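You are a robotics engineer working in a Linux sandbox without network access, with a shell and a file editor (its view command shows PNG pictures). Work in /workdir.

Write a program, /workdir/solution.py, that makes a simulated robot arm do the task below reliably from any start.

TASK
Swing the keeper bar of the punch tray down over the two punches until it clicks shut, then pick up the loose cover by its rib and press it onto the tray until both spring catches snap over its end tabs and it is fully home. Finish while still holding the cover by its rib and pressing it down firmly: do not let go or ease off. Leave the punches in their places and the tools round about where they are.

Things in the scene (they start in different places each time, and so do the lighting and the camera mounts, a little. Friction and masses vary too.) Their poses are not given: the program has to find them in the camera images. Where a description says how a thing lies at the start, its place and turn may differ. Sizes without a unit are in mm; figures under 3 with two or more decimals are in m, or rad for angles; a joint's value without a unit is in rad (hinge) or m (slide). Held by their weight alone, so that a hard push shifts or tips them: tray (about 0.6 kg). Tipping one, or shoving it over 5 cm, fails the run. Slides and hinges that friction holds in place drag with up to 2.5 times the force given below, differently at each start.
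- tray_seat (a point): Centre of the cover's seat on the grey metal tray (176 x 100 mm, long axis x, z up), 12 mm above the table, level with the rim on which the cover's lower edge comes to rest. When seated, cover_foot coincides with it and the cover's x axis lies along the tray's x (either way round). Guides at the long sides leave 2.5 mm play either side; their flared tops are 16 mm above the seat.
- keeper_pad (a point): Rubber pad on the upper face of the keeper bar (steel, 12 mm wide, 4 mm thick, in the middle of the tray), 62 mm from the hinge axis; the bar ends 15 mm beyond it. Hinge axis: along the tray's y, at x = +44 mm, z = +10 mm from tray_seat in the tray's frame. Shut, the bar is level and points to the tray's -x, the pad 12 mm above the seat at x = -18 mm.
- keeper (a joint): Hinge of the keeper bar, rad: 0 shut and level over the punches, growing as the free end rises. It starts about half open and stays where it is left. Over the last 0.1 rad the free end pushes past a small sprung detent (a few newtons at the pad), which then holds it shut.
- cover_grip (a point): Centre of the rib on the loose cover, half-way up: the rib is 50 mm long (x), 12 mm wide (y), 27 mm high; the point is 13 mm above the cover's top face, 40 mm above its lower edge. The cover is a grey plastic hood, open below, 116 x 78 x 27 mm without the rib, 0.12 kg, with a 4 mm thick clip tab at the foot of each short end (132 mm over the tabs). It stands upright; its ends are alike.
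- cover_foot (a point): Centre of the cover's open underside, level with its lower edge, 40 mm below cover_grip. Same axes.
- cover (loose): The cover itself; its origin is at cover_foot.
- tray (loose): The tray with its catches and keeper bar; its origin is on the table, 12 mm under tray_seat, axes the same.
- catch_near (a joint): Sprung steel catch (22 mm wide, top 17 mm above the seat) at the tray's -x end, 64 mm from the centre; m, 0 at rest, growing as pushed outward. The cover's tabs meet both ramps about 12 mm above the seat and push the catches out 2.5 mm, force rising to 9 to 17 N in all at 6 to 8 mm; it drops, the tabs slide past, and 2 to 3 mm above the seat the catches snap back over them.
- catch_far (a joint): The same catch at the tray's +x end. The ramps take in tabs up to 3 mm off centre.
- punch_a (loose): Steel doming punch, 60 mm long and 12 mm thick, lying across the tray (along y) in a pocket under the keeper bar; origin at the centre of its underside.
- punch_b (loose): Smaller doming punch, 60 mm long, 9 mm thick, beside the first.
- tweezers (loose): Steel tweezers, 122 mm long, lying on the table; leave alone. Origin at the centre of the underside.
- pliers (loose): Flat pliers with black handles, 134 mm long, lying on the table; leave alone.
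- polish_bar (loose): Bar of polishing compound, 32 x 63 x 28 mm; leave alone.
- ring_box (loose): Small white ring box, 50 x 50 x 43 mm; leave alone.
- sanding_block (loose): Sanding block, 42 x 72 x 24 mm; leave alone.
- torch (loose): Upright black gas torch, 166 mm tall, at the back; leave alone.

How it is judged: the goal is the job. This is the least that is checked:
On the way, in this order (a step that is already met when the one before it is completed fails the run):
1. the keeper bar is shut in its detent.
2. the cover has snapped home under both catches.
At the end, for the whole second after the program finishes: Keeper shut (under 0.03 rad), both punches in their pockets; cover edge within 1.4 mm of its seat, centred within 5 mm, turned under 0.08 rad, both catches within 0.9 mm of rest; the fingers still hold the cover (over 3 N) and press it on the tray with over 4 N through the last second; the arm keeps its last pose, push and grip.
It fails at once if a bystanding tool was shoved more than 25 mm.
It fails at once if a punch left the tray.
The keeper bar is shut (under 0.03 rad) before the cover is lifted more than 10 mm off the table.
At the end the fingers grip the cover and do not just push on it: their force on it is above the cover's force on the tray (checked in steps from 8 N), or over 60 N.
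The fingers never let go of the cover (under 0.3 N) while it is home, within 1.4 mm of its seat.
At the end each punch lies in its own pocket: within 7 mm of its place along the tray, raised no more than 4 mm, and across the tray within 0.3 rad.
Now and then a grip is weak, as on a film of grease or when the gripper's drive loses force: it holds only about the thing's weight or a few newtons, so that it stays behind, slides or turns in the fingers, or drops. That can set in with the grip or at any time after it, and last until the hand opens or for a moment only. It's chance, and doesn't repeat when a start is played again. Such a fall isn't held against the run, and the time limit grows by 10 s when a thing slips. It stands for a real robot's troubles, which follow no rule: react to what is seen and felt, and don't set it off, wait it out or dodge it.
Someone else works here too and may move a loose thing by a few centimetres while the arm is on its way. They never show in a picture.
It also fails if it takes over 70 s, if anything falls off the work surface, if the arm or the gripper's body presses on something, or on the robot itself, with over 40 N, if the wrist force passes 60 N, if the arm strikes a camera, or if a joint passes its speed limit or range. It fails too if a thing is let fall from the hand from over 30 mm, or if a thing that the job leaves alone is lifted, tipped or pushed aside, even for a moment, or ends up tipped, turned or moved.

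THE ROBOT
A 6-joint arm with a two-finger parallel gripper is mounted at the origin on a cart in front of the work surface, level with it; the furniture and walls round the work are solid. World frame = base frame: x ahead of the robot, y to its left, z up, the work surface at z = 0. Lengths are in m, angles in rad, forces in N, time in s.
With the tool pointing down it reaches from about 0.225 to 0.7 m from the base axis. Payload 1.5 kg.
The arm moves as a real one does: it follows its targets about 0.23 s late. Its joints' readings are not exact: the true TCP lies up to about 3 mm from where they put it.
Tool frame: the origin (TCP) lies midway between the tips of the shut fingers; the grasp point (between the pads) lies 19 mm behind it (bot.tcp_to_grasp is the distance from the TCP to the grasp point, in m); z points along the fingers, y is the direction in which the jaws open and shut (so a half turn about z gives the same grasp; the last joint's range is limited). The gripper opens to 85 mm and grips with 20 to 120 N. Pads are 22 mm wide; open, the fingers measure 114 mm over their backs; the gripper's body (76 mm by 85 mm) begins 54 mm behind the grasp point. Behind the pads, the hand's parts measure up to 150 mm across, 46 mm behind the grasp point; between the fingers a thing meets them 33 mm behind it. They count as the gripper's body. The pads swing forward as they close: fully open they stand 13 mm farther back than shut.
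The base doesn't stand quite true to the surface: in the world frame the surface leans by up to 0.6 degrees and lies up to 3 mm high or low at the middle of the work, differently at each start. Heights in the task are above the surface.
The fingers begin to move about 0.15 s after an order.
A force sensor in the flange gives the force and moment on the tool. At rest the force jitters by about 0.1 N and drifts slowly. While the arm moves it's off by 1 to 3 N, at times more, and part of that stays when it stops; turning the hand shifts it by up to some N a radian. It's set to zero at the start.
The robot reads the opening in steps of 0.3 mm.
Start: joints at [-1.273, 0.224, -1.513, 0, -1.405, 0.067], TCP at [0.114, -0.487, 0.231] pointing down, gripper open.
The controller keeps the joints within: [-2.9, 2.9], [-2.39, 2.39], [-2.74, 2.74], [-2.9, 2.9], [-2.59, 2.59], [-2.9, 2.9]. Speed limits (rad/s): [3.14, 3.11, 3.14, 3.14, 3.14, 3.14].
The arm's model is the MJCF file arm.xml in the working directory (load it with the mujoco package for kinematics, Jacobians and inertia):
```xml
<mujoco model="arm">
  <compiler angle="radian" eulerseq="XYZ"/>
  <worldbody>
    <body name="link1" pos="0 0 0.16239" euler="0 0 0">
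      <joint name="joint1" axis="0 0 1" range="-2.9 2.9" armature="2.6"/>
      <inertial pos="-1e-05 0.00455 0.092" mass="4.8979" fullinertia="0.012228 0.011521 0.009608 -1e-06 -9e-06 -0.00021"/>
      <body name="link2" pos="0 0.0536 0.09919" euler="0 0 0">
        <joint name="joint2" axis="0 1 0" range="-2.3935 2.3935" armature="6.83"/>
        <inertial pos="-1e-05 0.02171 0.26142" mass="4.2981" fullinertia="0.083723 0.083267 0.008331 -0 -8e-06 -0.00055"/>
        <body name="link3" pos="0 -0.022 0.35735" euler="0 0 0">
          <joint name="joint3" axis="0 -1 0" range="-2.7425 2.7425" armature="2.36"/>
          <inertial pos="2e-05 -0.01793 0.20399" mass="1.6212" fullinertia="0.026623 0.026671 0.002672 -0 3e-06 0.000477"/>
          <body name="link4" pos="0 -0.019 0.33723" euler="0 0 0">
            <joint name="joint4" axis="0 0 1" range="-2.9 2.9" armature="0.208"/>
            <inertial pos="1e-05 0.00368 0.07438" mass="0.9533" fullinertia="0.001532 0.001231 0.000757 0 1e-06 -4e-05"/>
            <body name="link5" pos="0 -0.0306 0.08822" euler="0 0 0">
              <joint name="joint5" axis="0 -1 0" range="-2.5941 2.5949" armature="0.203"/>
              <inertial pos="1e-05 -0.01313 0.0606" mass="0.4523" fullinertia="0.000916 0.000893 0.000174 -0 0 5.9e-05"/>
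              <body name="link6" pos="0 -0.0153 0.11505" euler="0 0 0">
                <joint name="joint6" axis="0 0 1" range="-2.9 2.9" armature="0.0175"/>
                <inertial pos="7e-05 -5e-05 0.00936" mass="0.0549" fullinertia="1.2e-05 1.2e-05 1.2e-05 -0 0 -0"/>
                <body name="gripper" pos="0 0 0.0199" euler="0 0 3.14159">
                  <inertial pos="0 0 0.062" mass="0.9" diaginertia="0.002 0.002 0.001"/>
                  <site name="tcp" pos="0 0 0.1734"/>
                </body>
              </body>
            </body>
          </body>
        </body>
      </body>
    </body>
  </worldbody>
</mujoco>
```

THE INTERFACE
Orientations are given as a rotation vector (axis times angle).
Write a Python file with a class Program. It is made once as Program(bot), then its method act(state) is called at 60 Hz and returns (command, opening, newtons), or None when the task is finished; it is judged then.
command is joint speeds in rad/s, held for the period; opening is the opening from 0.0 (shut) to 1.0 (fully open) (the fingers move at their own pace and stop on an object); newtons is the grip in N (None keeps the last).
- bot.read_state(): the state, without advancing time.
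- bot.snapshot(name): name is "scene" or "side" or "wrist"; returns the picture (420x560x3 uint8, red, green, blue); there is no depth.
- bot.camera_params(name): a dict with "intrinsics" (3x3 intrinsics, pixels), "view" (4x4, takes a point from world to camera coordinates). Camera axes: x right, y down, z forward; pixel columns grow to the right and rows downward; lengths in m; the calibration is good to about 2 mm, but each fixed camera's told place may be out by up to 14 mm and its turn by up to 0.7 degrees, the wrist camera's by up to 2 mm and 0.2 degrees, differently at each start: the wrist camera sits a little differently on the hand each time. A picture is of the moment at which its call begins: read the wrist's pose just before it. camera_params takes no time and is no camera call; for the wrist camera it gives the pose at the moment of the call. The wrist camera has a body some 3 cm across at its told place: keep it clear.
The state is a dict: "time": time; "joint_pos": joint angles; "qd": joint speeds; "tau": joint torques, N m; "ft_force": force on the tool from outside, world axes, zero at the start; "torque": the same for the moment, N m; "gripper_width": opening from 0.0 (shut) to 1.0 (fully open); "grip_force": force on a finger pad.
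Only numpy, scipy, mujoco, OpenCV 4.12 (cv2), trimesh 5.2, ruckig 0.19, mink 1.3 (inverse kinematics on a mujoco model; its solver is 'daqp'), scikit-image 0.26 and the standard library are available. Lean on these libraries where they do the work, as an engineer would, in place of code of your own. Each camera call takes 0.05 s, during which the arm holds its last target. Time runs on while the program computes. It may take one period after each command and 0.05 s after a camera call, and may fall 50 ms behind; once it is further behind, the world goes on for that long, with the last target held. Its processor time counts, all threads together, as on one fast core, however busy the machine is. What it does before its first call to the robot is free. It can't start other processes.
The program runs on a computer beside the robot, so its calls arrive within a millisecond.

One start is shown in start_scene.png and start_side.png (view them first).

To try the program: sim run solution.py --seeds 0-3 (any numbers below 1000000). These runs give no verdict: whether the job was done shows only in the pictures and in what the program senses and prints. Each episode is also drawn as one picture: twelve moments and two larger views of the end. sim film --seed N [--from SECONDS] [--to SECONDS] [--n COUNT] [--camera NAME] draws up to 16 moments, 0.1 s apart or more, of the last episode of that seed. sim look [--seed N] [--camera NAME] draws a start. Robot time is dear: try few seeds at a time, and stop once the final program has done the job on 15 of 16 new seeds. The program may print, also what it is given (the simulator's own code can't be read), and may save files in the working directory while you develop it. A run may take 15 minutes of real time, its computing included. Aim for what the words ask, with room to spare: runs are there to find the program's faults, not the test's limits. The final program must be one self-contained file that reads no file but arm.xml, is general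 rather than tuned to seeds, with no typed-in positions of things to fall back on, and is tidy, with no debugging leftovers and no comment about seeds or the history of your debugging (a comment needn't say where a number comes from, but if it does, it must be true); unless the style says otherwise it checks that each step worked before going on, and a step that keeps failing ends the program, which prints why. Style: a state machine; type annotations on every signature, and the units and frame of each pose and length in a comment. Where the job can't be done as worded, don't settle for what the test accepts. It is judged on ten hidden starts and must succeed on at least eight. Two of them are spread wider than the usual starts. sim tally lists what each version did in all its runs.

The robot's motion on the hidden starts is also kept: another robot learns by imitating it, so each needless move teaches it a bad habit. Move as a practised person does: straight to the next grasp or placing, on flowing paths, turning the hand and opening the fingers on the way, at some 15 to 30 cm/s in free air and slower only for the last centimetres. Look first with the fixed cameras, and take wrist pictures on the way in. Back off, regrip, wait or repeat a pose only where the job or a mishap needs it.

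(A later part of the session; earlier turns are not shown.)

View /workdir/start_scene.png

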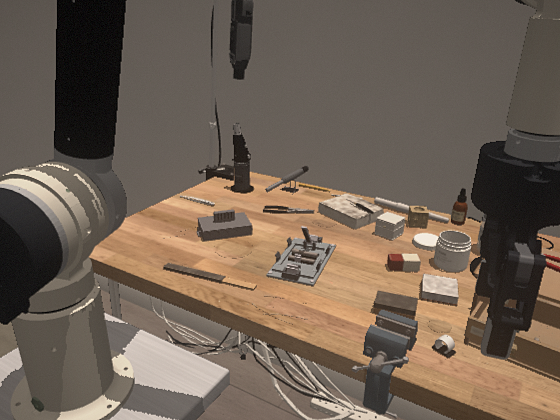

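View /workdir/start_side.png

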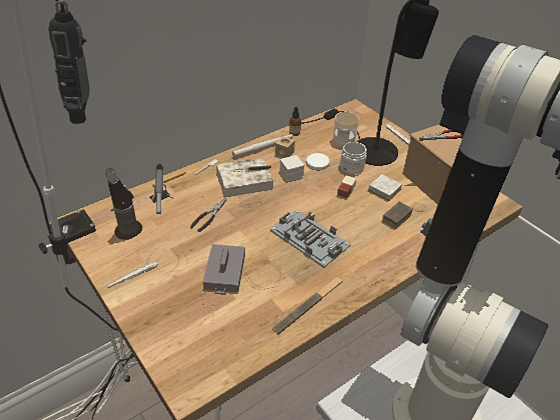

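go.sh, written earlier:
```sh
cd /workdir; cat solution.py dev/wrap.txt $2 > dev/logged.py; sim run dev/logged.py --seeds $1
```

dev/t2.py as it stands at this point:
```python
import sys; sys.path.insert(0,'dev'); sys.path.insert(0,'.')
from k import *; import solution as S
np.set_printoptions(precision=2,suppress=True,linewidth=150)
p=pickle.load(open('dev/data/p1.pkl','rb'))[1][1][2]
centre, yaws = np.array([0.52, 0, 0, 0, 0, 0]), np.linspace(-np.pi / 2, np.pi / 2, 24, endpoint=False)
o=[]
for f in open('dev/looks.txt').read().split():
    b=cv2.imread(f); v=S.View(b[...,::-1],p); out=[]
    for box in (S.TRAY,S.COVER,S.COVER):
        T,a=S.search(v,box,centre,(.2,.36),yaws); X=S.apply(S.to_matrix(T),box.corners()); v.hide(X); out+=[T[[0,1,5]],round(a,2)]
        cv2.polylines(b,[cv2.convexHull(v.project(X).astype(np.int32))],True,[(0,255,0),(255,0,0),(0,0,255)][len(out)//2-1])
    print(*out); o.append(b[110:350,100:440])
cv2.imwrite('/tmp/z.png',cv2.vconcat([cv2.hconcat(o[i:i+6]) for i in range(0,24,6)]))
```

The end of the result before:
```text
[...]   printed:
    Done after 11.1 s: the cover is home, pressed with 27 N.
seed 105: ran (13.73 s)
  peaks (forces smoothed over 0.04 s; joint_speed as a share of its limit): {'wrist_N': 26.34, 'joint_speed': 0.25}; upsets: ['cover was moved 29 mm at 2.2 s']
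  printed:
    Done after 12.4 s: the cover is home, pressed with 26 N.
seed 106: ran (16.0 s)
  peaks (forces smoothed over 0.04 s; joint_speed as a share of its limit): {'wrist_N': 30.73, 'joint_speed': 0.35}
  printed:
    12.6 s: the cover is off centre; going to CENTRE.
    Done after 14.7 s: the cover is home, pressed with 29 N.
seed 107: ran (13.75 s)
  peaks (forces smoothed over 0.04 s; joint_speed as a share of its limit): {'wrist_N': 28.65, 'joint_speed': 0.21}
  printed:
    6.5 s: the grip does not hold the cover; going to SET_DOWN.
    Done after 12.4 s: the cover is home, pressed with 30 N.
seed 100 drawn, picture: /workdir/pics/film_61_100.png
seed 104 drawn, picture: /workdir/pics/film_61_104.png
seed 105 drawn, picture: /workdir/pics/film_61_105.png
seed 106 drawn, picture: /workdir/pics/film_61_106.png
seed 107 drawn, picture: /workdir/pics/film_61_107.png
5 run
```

```bash
cd /workdir && sim run solution.py --seeds 108-111; cat > dev/ends.py <<'E'
import sys,glob,cv2,os
o=[]
for s in sys.argv[1:]:
    f=max(glob.glob('pics/film_*_%s.png'%s),key=os.path.getmtime); im=cv2.imread(f)
    c=cv2.resize(im[735:1115,160:450],None,fx=1.5,fy=1.5,interpolation=cv2.INTER_CUBIC); cv2.putText(c,s,(5,25),0,.8,(255,0,0),2); o.append(c)
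cv2.imwrite('/tmp/z.png',cv2.vconcat([cv2.hconcat(o[i:i+4]) for i in range(0,len(o),4)]))
E
python dev/ends.py 104 105 106 107 108 109 110 111
```

View /tmp/z.png

```text
seed 108: ran (15.0 s)
  peaks (forces smoothed over 0.04 s; joint_speed as a share of its limit): {'wrist_N': 26.76, 'joint_speed': 0.38}; upsets: ['cover was moved 27 mm at 1.8 s']
  printed:
    Done after 13.7 s: the cover is home, pressed with 27 N.
seed 109: ran (16.32 s)
  peaks (forces smoothed over 0.04 s; joint_speed as a share of its limit): {'wrist_N': 26.48, 'joint_speed': 0.28}
  printed:
    7.3 s: the grip does not hold the cover; going to SET_DOWN.
    Done after 15.0 s: the cover is home, pressed with 27 N.
seed 110: ran (19.97 s)
  peaks (forces smoothed over 0.04 s; joint_speed as a share of its limit): {'wrist_N': 31.26, 'joint_speed': 0.43}
  printed:
    7.3 s: the grip does not hold the cover; going to SET_DOWN.
    10.4 s: the grip does not hold the cover; going to SET_DOWN.
    Done after 18.7 s: the cover is home, pressed with 28 N.
seed 111: ran (16.5 s)
  peaks (forces smoothed over 0.04 s; joint_speed as a share of its limit): {'wrist_N': 27.07, 'joint_speed': 0.4}
  printed:
    7.3 s: the grip does not hold the cover; going to SET_DOWN.
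    Done after 15.2 s: the cover is home, pressed with 26 N.
seed 108 drawn, picture: /workdir/pics/film_65_108.png
seed 109 drawn, picture: /workdir/pics/film_65_109.png
seed 110 drawn, picture: /workdir/pics/film_65_110.png
seed 111 drawn, picture: /workdir/pics/film_65_111.png
4 run
```

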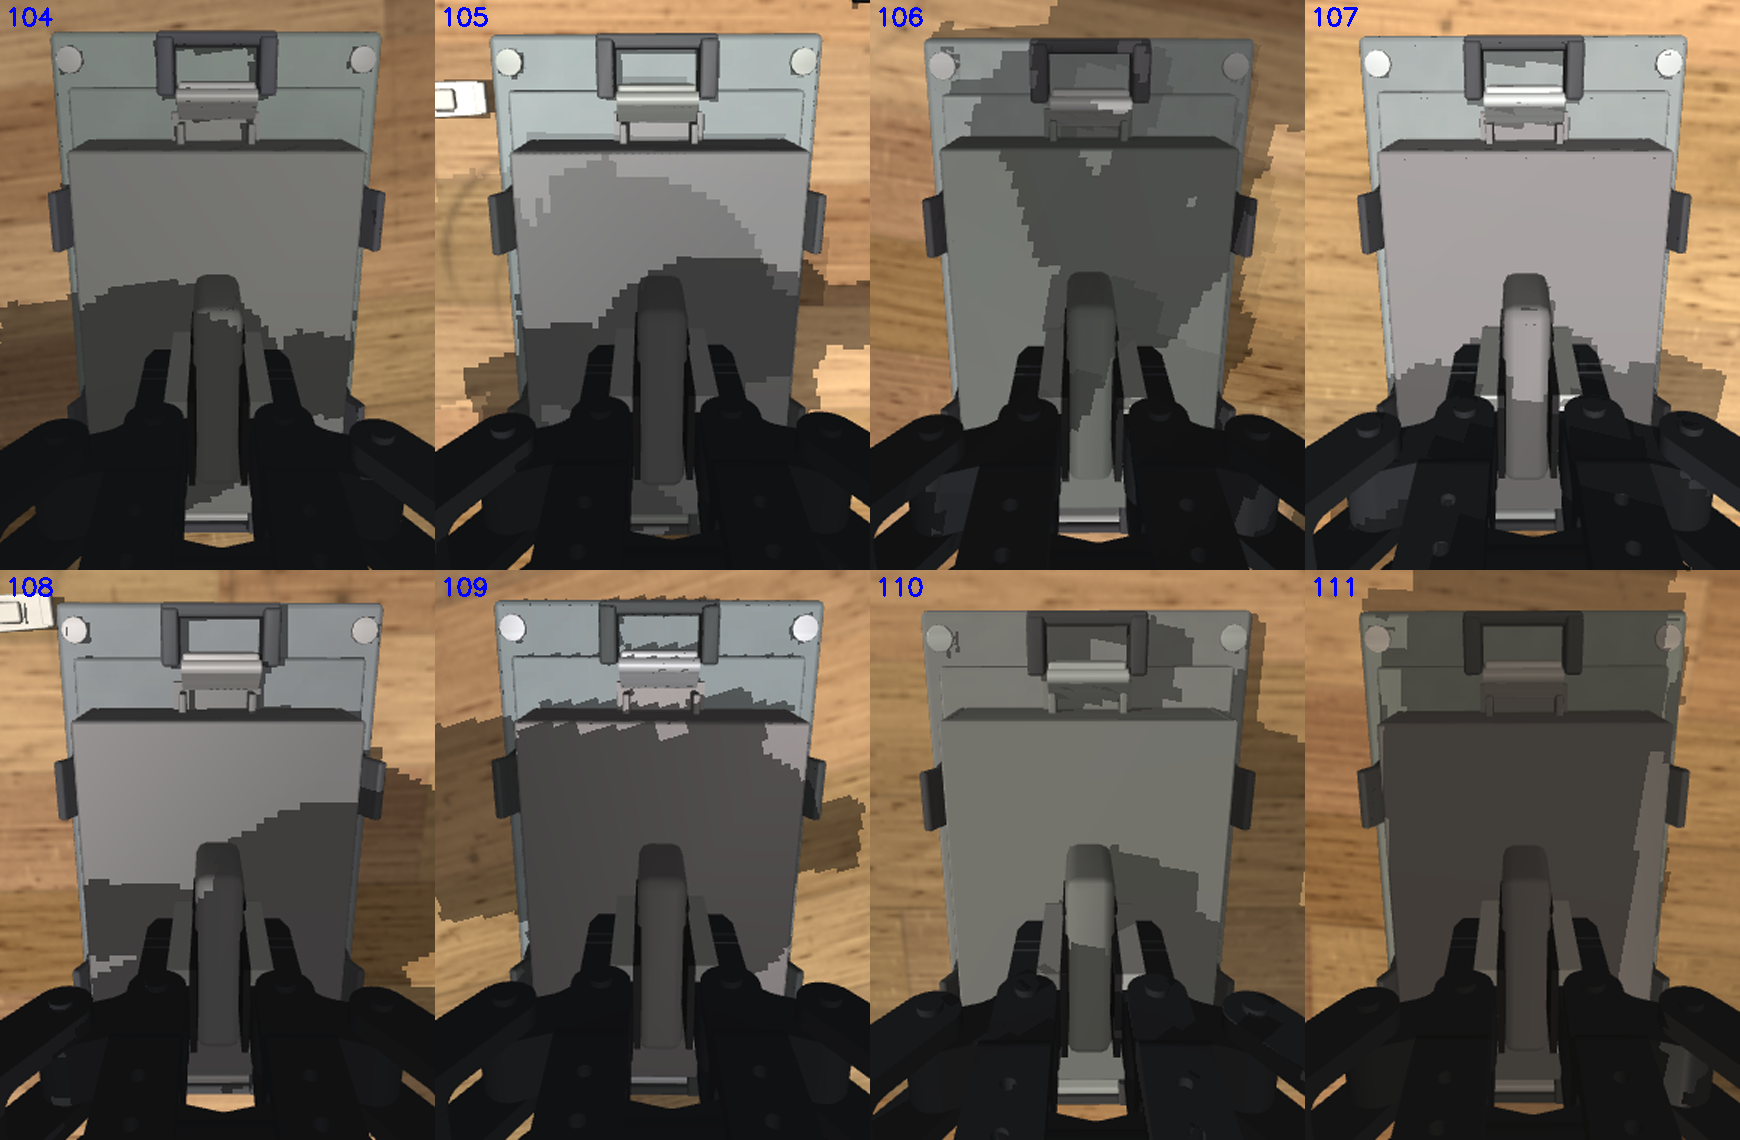

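```bash
cd /workdir && for s in 109 110 111; do sim film --seed $s --from 6.7 --to 8.8 --n 8 --camera wrist; done; sim film --seed 107 --from 5.9 --to 8.0 --n 8 --camera wrist; sim tally | tail -4
```

```text
picture: /workdir/pics/part_2_109.png
picture: /workdir/pics/part_3_110.png
picture: /workdir/pics/part_4_111.png
picture: /workdir/pics/part_5_107.png
version 21, dev/logged.py: 1 runs, on seeds 53; peak wrist force 26 N, highest fall 1 mm, largest shift of a thing to be left alone 0 mm
version 22, solution.py: 4 runs, on seeds 100-103; peak wrist force 41 N, highest fall 0 mm, largest shift of a thing to be left alone 0 mm
version 23, dev/logged.py: 1 runs, on seeds 100; peak wrist force 41 N, highest fall 0 mm, largest shift of a thing to be left alone 0 mm
version 24, solution.py as it stands: 9 runs, on seeds 100,104-111; peak wrist force 31 N, highest fall 1 mm, largest shift of a thing to be left alone 0 mm
```

```bash
cd /workdir && python -c "
import cv2
ims=[cv2.imread('pics/part_%s.png'%n) for n in ('5_107','2_109','3_110','4_111')]; print([i.shape for i in ims]); cv2.imwrite('/tmp/z.png',cv2.vconcat(ims))"
```

View /tmp/z.png

```text
[(900, 1200, 3), (900, 1200, 3), (900, 1200, 3), (900, 1200, 3)]
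```

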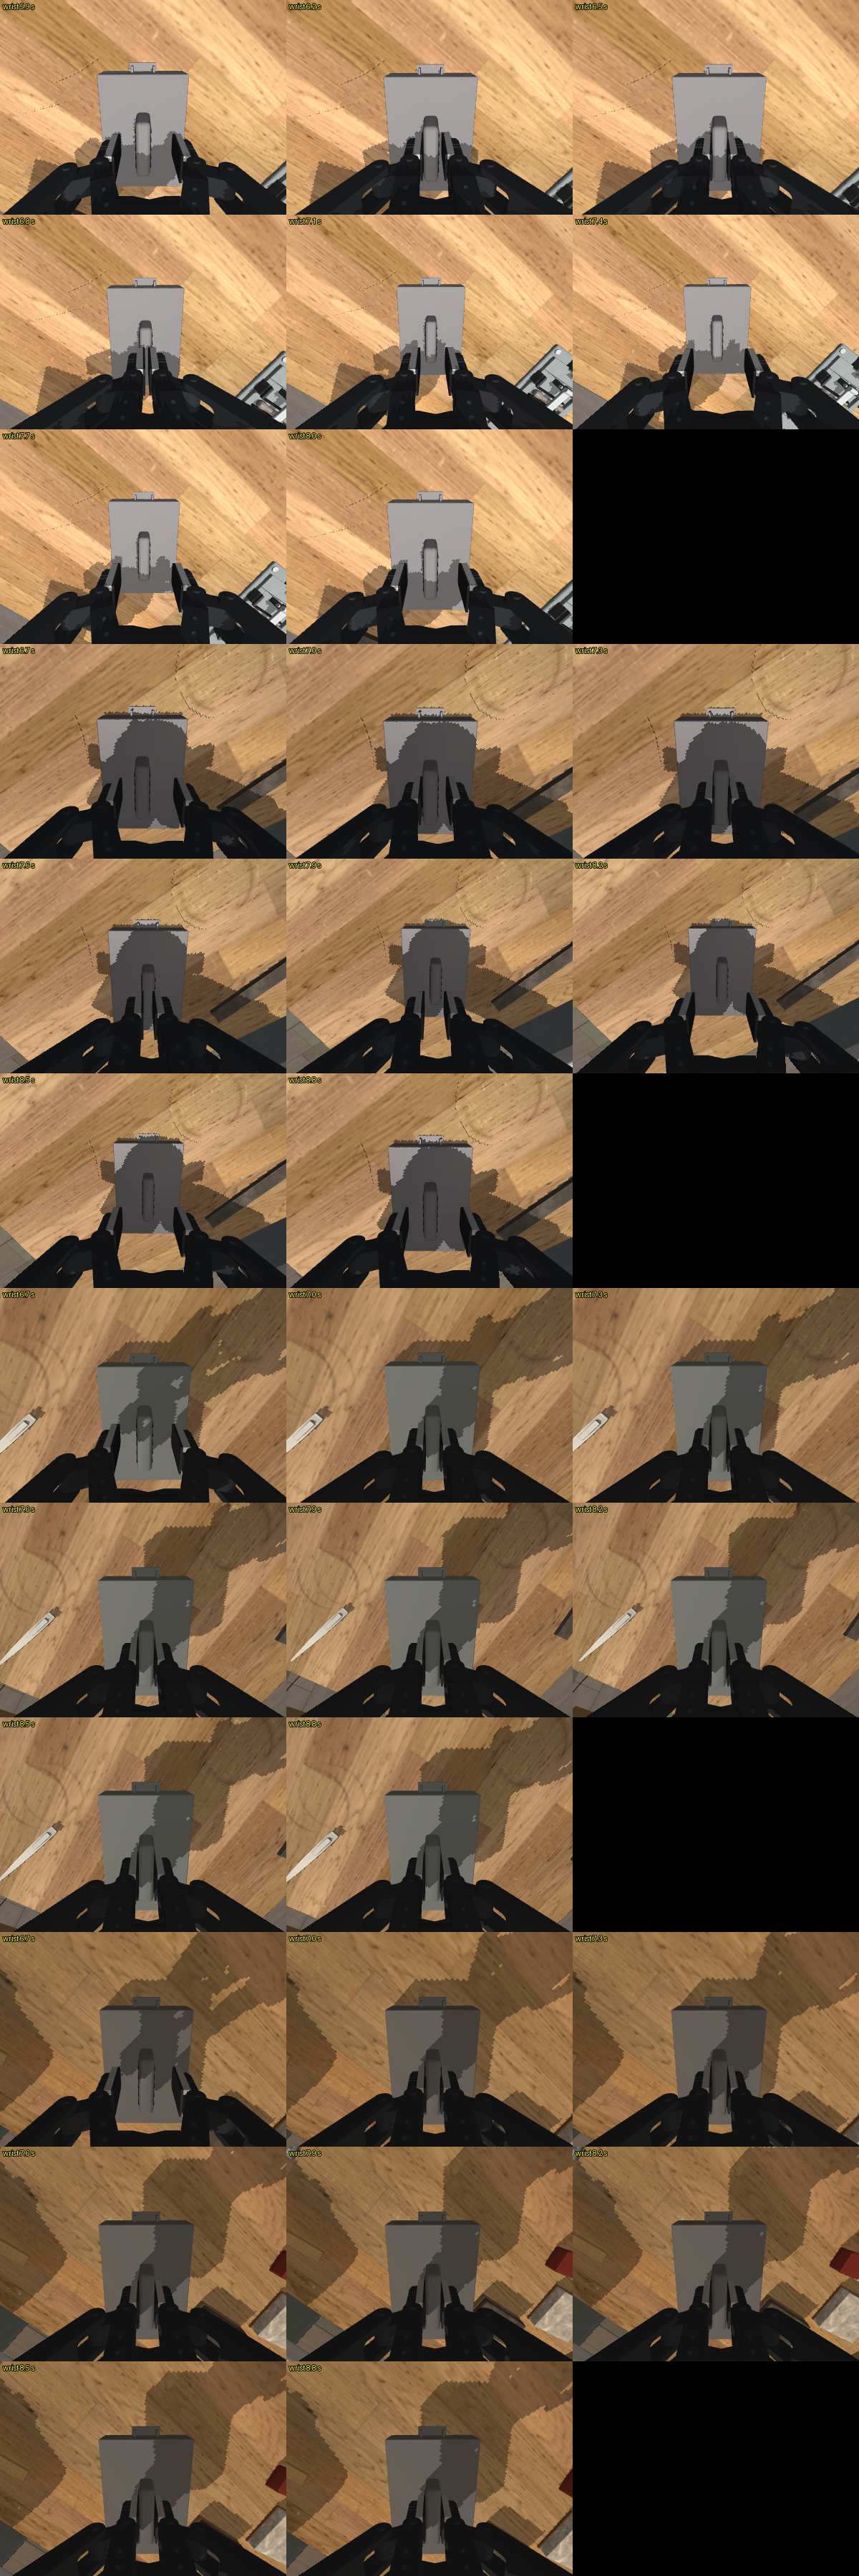

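```bash
cd /workdir && sh dev/go.sh 110,111 | grep -v "survey\| seat \| keeper True"
```

```text
seed 110: ran (13.68 s)
  peaks (forces smoothed over 0.04 s; joint_speed as a share of its limit): {'wrist_N': 31.32, 'joint_speed': 0.39}
  printed:
      5.58 cover True 494.3 197.1 2.3 0.0 0.0 -1008.7
      6.10 cover True 495.2 196.9 2.8 0.0 -0.0 -1011.3
      7.42 held -0.6 -1.1 -28.2 -2.5 -1.7 0.3
      10.93 off -3.0 F 2
      12.27 off -0.7 F 26
    Done after 12.3 s: the cover is home, pressed with 26 N.
      FINAL cover in tray 0.9 -0.3 11.1 -4.0 -6.2 0.2 snapped True peak 25.6 59426182.pkl
    SURVEY 0.0, REACH_KEEPER 0.1, SHUT_KEEPER 2.8, LEAVE_KEEPER 3.9, REACH_COVER 4.6, GRASP 6.6, LIFT 7.0, CARRY 7.5, LINE_UP 9.1, SNAP 9.3, CENTRE 10.4, PRESS 11.4, DONE 12.3
      touch -2.1 gap -0.9 grip 82 xyerr 0.8 -0.2
seed 111: ran (12.65 s)
  peaks (forces smoothed over 0.04 s; joint_speed as a share of its limit): {'wrist_N': 27.77, 'joint_speed': 0.4}
  printed:
      5.62 cover True 453.8 -181.7 3.5 -0.0 0.0 763.0
      6.13 cover True 453.6 -180.8 4.4 0.0 0.0 764.1
      7.43 held -1.0 -1.6 -29.1 1.0 0.0 2.5
      10.50 off -1.3 F 2
      11.23 off -1.8 F 28
    Done after 11.3 s: the cover is home, pressed with 28 N.
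      FINAL cover in tray 1.9 -0.0 12.0 0.7 -2.8 0.5 snapped True peak 28.0 87261631.pkl
    SURVEY 0.0, REACH_KEEPER 0.1, SHUT_KEEPER 3.3, LEAVE_KEEPER 4.3, REACH_COVER 5.0, GRASP 6.6, LIFT 7.0, CARRY 7.5, LINE_UP 8.8, SNAP 9.0, CENTRE 10.1, PRESS 10.5, DONE 11.3
      touch -0.9 gap -0.1 grip 83 xyerr 1.8 0.1
seed 110 drawn, picture: /workdir/pics/film_67_110.png
seed 111 drawn, picture: /workdir/pics/film_67_111.png
2 run
```

```bash
cd /workdir && sim run solution.py --seeds 112-115 | grep -v drawn
```

```text
seed 112: ran (16.52 s)
  peaks (forces smoothed over 0.04 s; joint_speed as a share of its limit): {'wrist_N': 28.1, 'joint_speed': 0.38}
  printed:
    13.0 s: the cover is off centre; going to CENTRE.
    Done after 15.2 s: the cover is home, pressed with 27 N.
seed 113: ran (12.33 s)
  peaks (forces smoothed over 0.04 s; joint_speed as a share of its limit): {'wrist_N': 31.78, 'joint_speed': 0.25}
  printed:
    Done after 11.0 s: the cover is home, pressed with 31 N.
seed 114: ran (11.48 s)
  peaks (forces smoothed over 0.04 s; joint_speed as a share of its limit): {'wrist_N': 31.29, 'joint_speed': 0.26}
  printed:
    Done after 10.2 s: the cover is home, pressed with 30 N.
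seed 115: ran (14.13 s)
  peaks (forces smoothed over 0.04 s; joint_speed as a share of its limit): {'wrist_N': 27.16, 'joint_speed': 0.32}
  printed:
    Done after 12.8 s: the cover is home, pressed with 28 N.
4 run
```

```bash
cd /workdir && sim run solution.py --seeds 116-119 | grep -v drawn; python dev/ends.py 112 113 114 115 116 117 118 119; sim tally | tail -4
```

View /tmp/z.png

```text
seed 116: ran (18.05 s)
  peaks (forces smoothed over 0.04 s; joint_speed as a share of its limit): {'wrist_N': 23.48, 'joint_speed': 0.35}
  printed:
    8.0 s: the grip does not hold the cover; going to SET_DOWN.
    Done after 16.8 s: the cover is home, pressed with 23 N.
seed 117: ran (14.33 s)
  peaks (forces smoothed over 0.04 s; joint_speed as a share of its limit): {'wrist_N': 30.83, 'joint_speed': 0.26}; upsets: ['cover was moved 29 mm at 1.5 s']
  printed:
    Done after 13.0 s: the cover is home, pressed with 31 N.
seed 118: ran (13.75 s)
  peaks (forces smoothed over 0.04 s; joint_speed as a share of its limit): {'wrist_N': 31.76, 'joint_speed': 0.31}; upsets: ['cover was moved 15 mm at 5.2 s']
  printed:
    Done after 12.4 s: the cover is home, pressed with 31 N.
seed 119: ran (14.48 s)
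  peaks (forces smoothed over 0.04 s; joint_speed as a share of its limit): {'wrist_N': 25.45, 'joint_speed': 0.36}; upsets: ['cover was moved 27 mm at 2.9 s']
  printed:
    Done after 13.2 s: the cover is home, pressed with 26 N.
4 run
version 22, solution.py: 4 runs, on seeds 100-103; peak wrist force 41 N, highest fall 0 mm, largest shift of a thing to be left alone 0 mm
version 23, dev/logged.py: 1 runs, on seeds 100; peak wrist force 41 N, highest fall 0 mm, largest shift of a thing to be left alone 0 mm
version 24, solution.py as it stands: 17 runs, on seeds 100,104-119; peak wrist force 32 N, highest fall 1 mm, largest shift of a thing to be left alone 3 mm
version 25, dev/logged.py: 2 runs, on seeds 110-111; peak wrist force 31 N, highest fall 0 mm, largest shift of a thing to be left alone 0 mm
```

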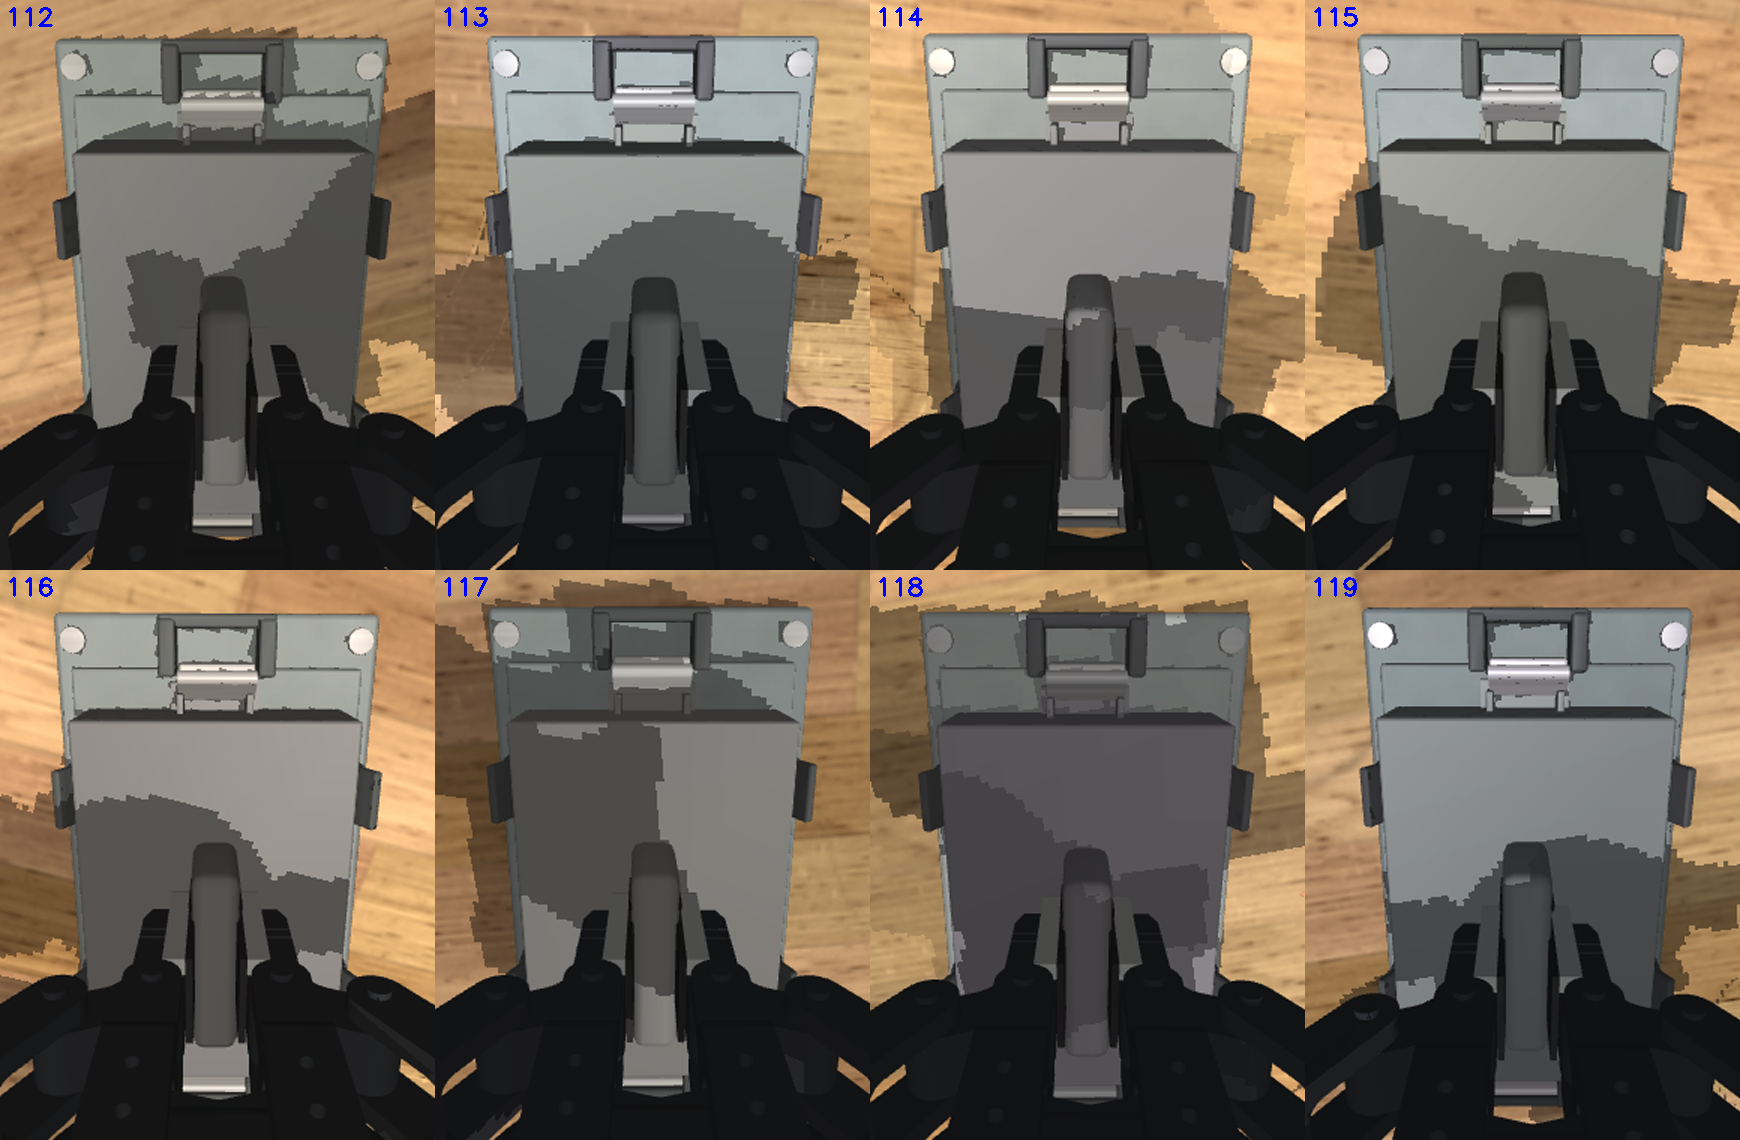

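```bash
cd /workdir && for s in 112 113 114 115 116 117 118 119; do sim film --seed $s --from 0 --to 30 --n 2 --camera side; done; sim tally --help 2>&1 | head; python -c "
import cv2,glob
print([(f,cv2.imread(f).shape) for f in sorted(glob.glob('pics/part_*_11[2-9].png'))])"
```

```text
picture: /workdir/pics/part_6_112.png
picture: /workdir/pics/part_7_113.png
picture: /workdir/pics/part_8_114.png
picture: /workdir/pics/part_9_115.png
picture: /workdir/pics/part_10_116.png
picture: /workdir/pics/part_11_117.png
picture: /workdir/pics/part_12_118.png
picture: /workdir/pics/part_13_119.png
usage: sim tally [-h] [program]

positional arguments:
  program

options:
  -h, --help  show this help message and exit
[('pics/part_10_116.png', (450, 1200, 3)), ('pics/part_11_117.png', (450, 1200, 3)), ('pics/part_12_118.png', (450, 1200, 3)), ('pics/part_13_119.png', (450, 1200, 3)), ('pics/part_6_112.png', (450, 1200, 3)), ('pics/part_7_113.png', (450, 1200, 3)), ('pics/part_8_114.png', (450, 1200, 3)), ('pics/part_9_115.png', (450, 1200, 3))]
```

```bash
cd /workdir && python -c "
import cv2,glob,numpy as np
o=[]
for s in range(112,120):
    im=cv2.imread(glob.glob('pics/part_*_%d.png'%s)[0]); a,b=im[:,:600],im[:,600:]
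    d=cv2.cvtColor(a,cv2.COLOR_BGR2GRAY); e=cv2.cvtColor(b,cv2.COLOR_BGR2GRAY); c=np.dstack([d,d,e])[100:400,60:560].copy(); cv2.putText(c,str(s),(5,25),0,.8,(255,0,0),2); o.append(cv2.resize(c,None,fx=1.3,fy=1.3))
o.append(o[0]*0)
cv2.imwrite('/tmp/z.png',cv2.vconcat([cv2.hconcat(o[i:i+3]) for i in (0,3,6)]))"
```

View /tmp/z.png

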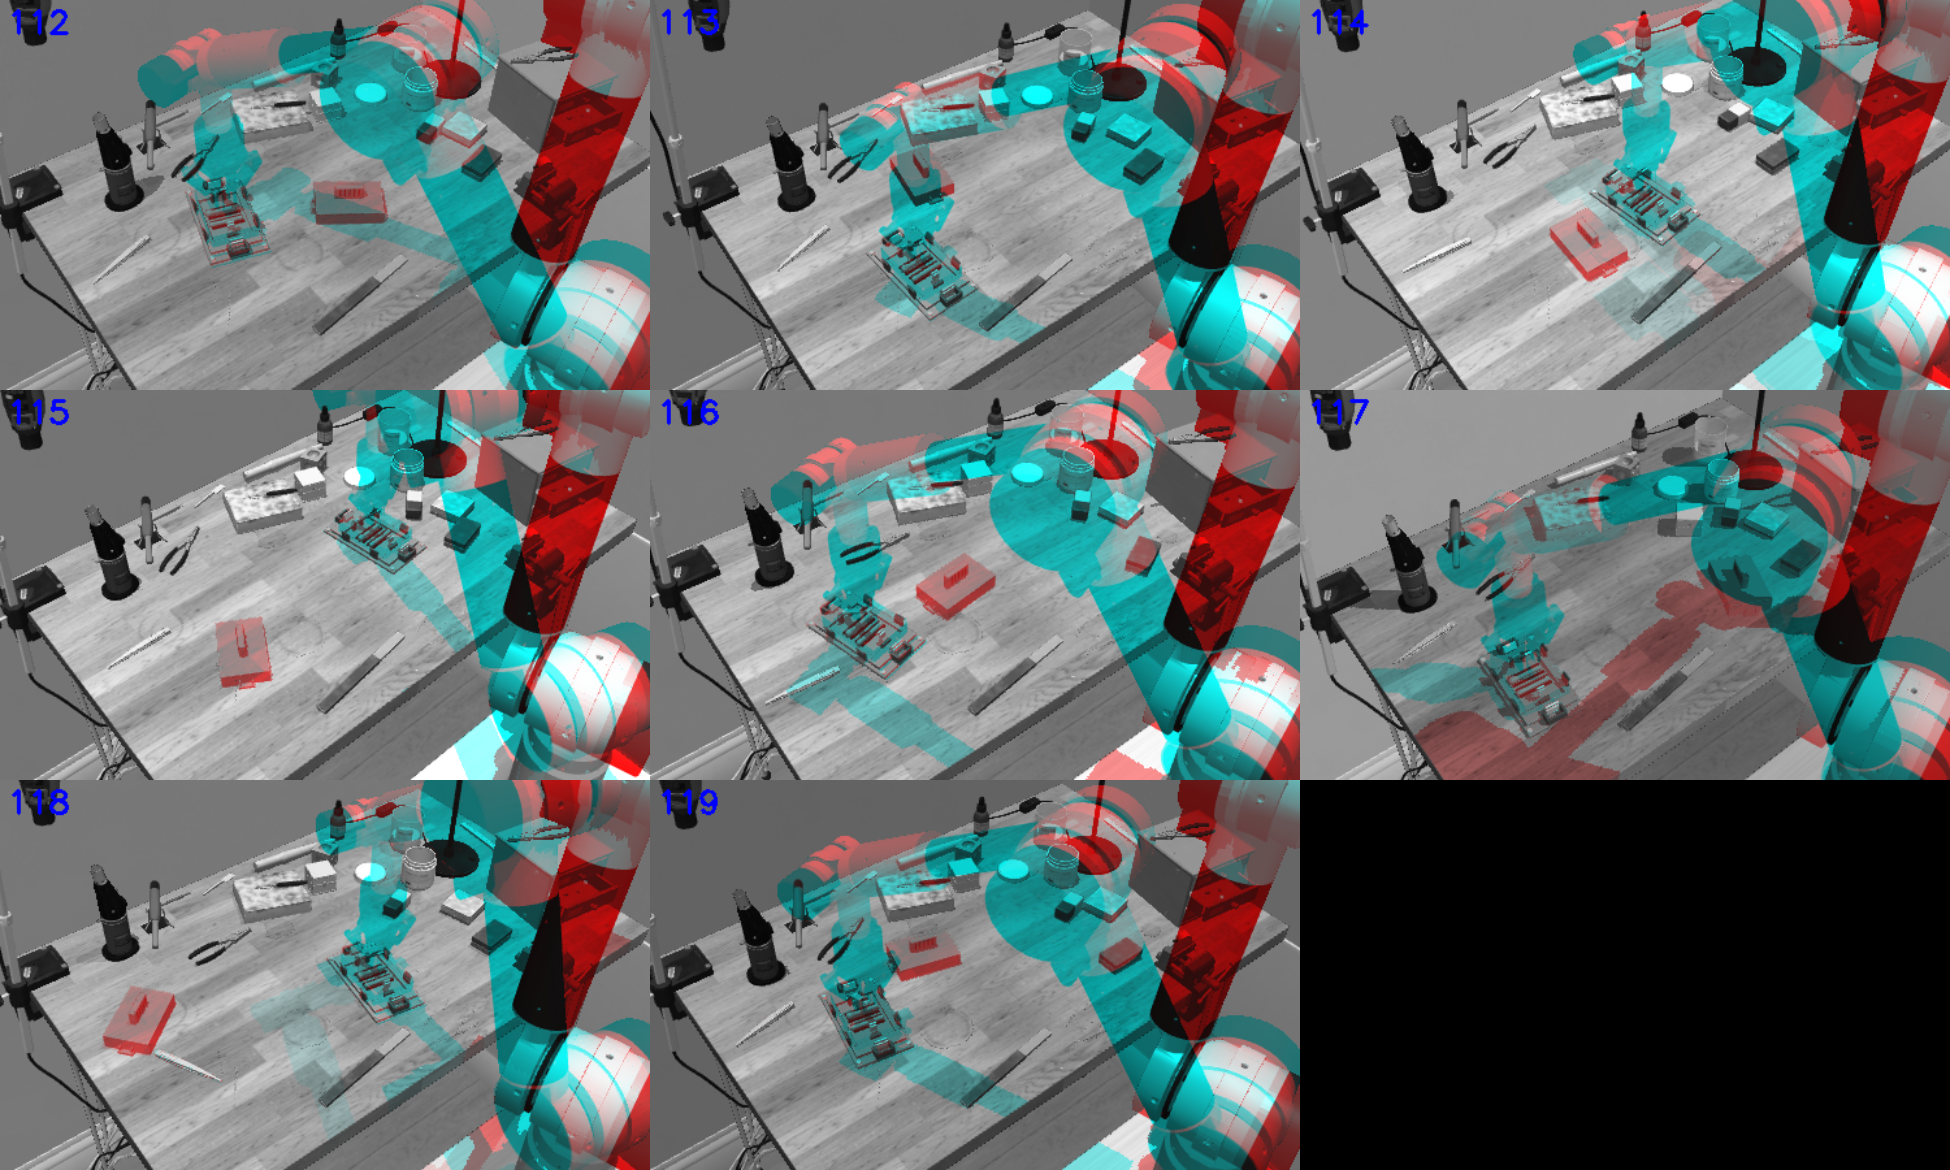

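```bash
cd /workdir && sim film --seed 118 --from 5.0 --to 8.3 --n 12 --camera side; sim film --seed 118 --from 5.7 --to 8.4 --n 12 --camera wrist
```

```text
picture: /workdir/pics/part_14_118.png
picture: /workdir/pics/part_15_118.png
```

View /workdir/pics/part_15_118.png

View /workdir/pics/part_14_118.png

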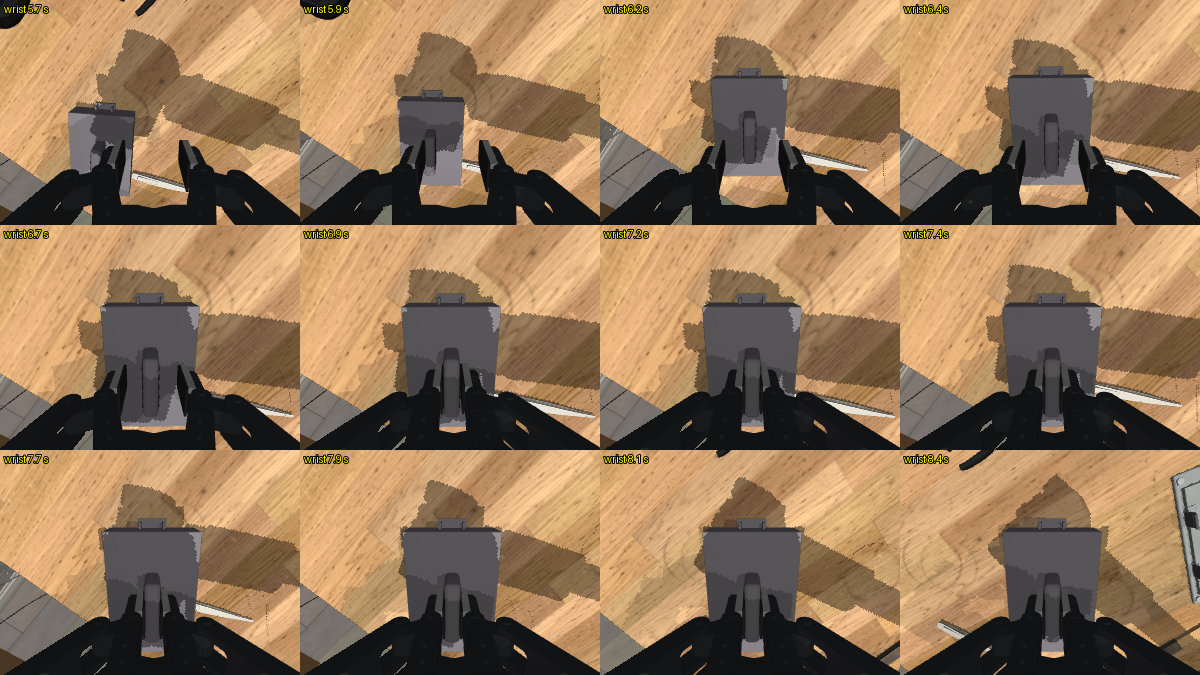

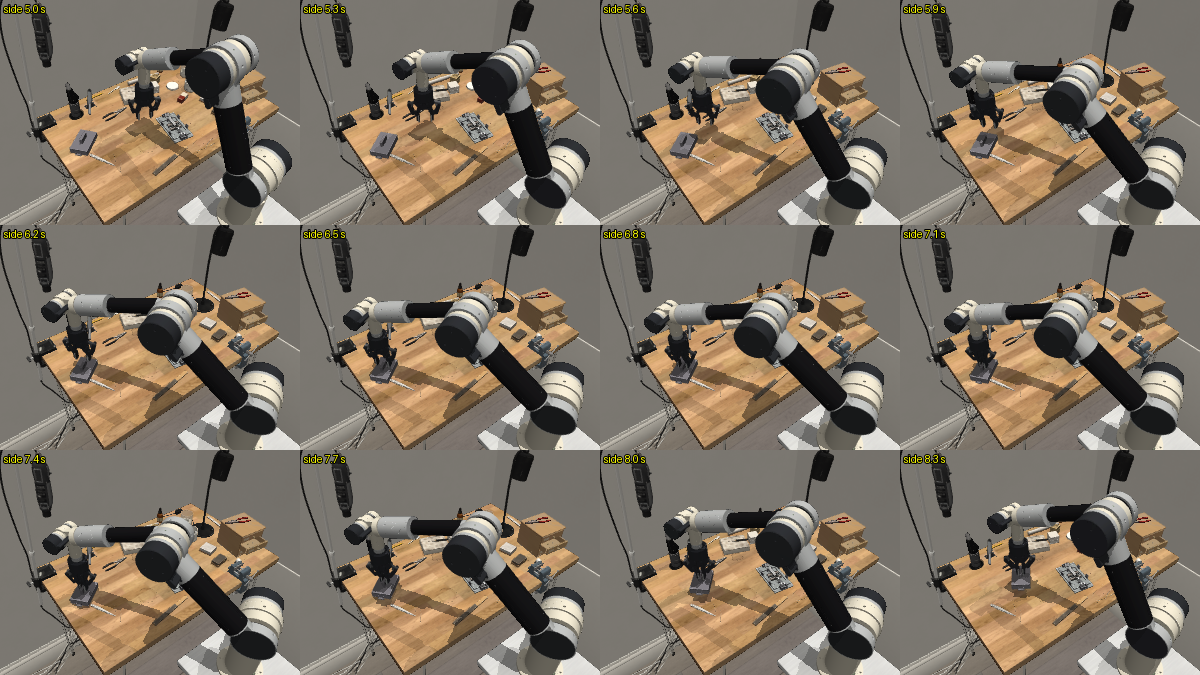

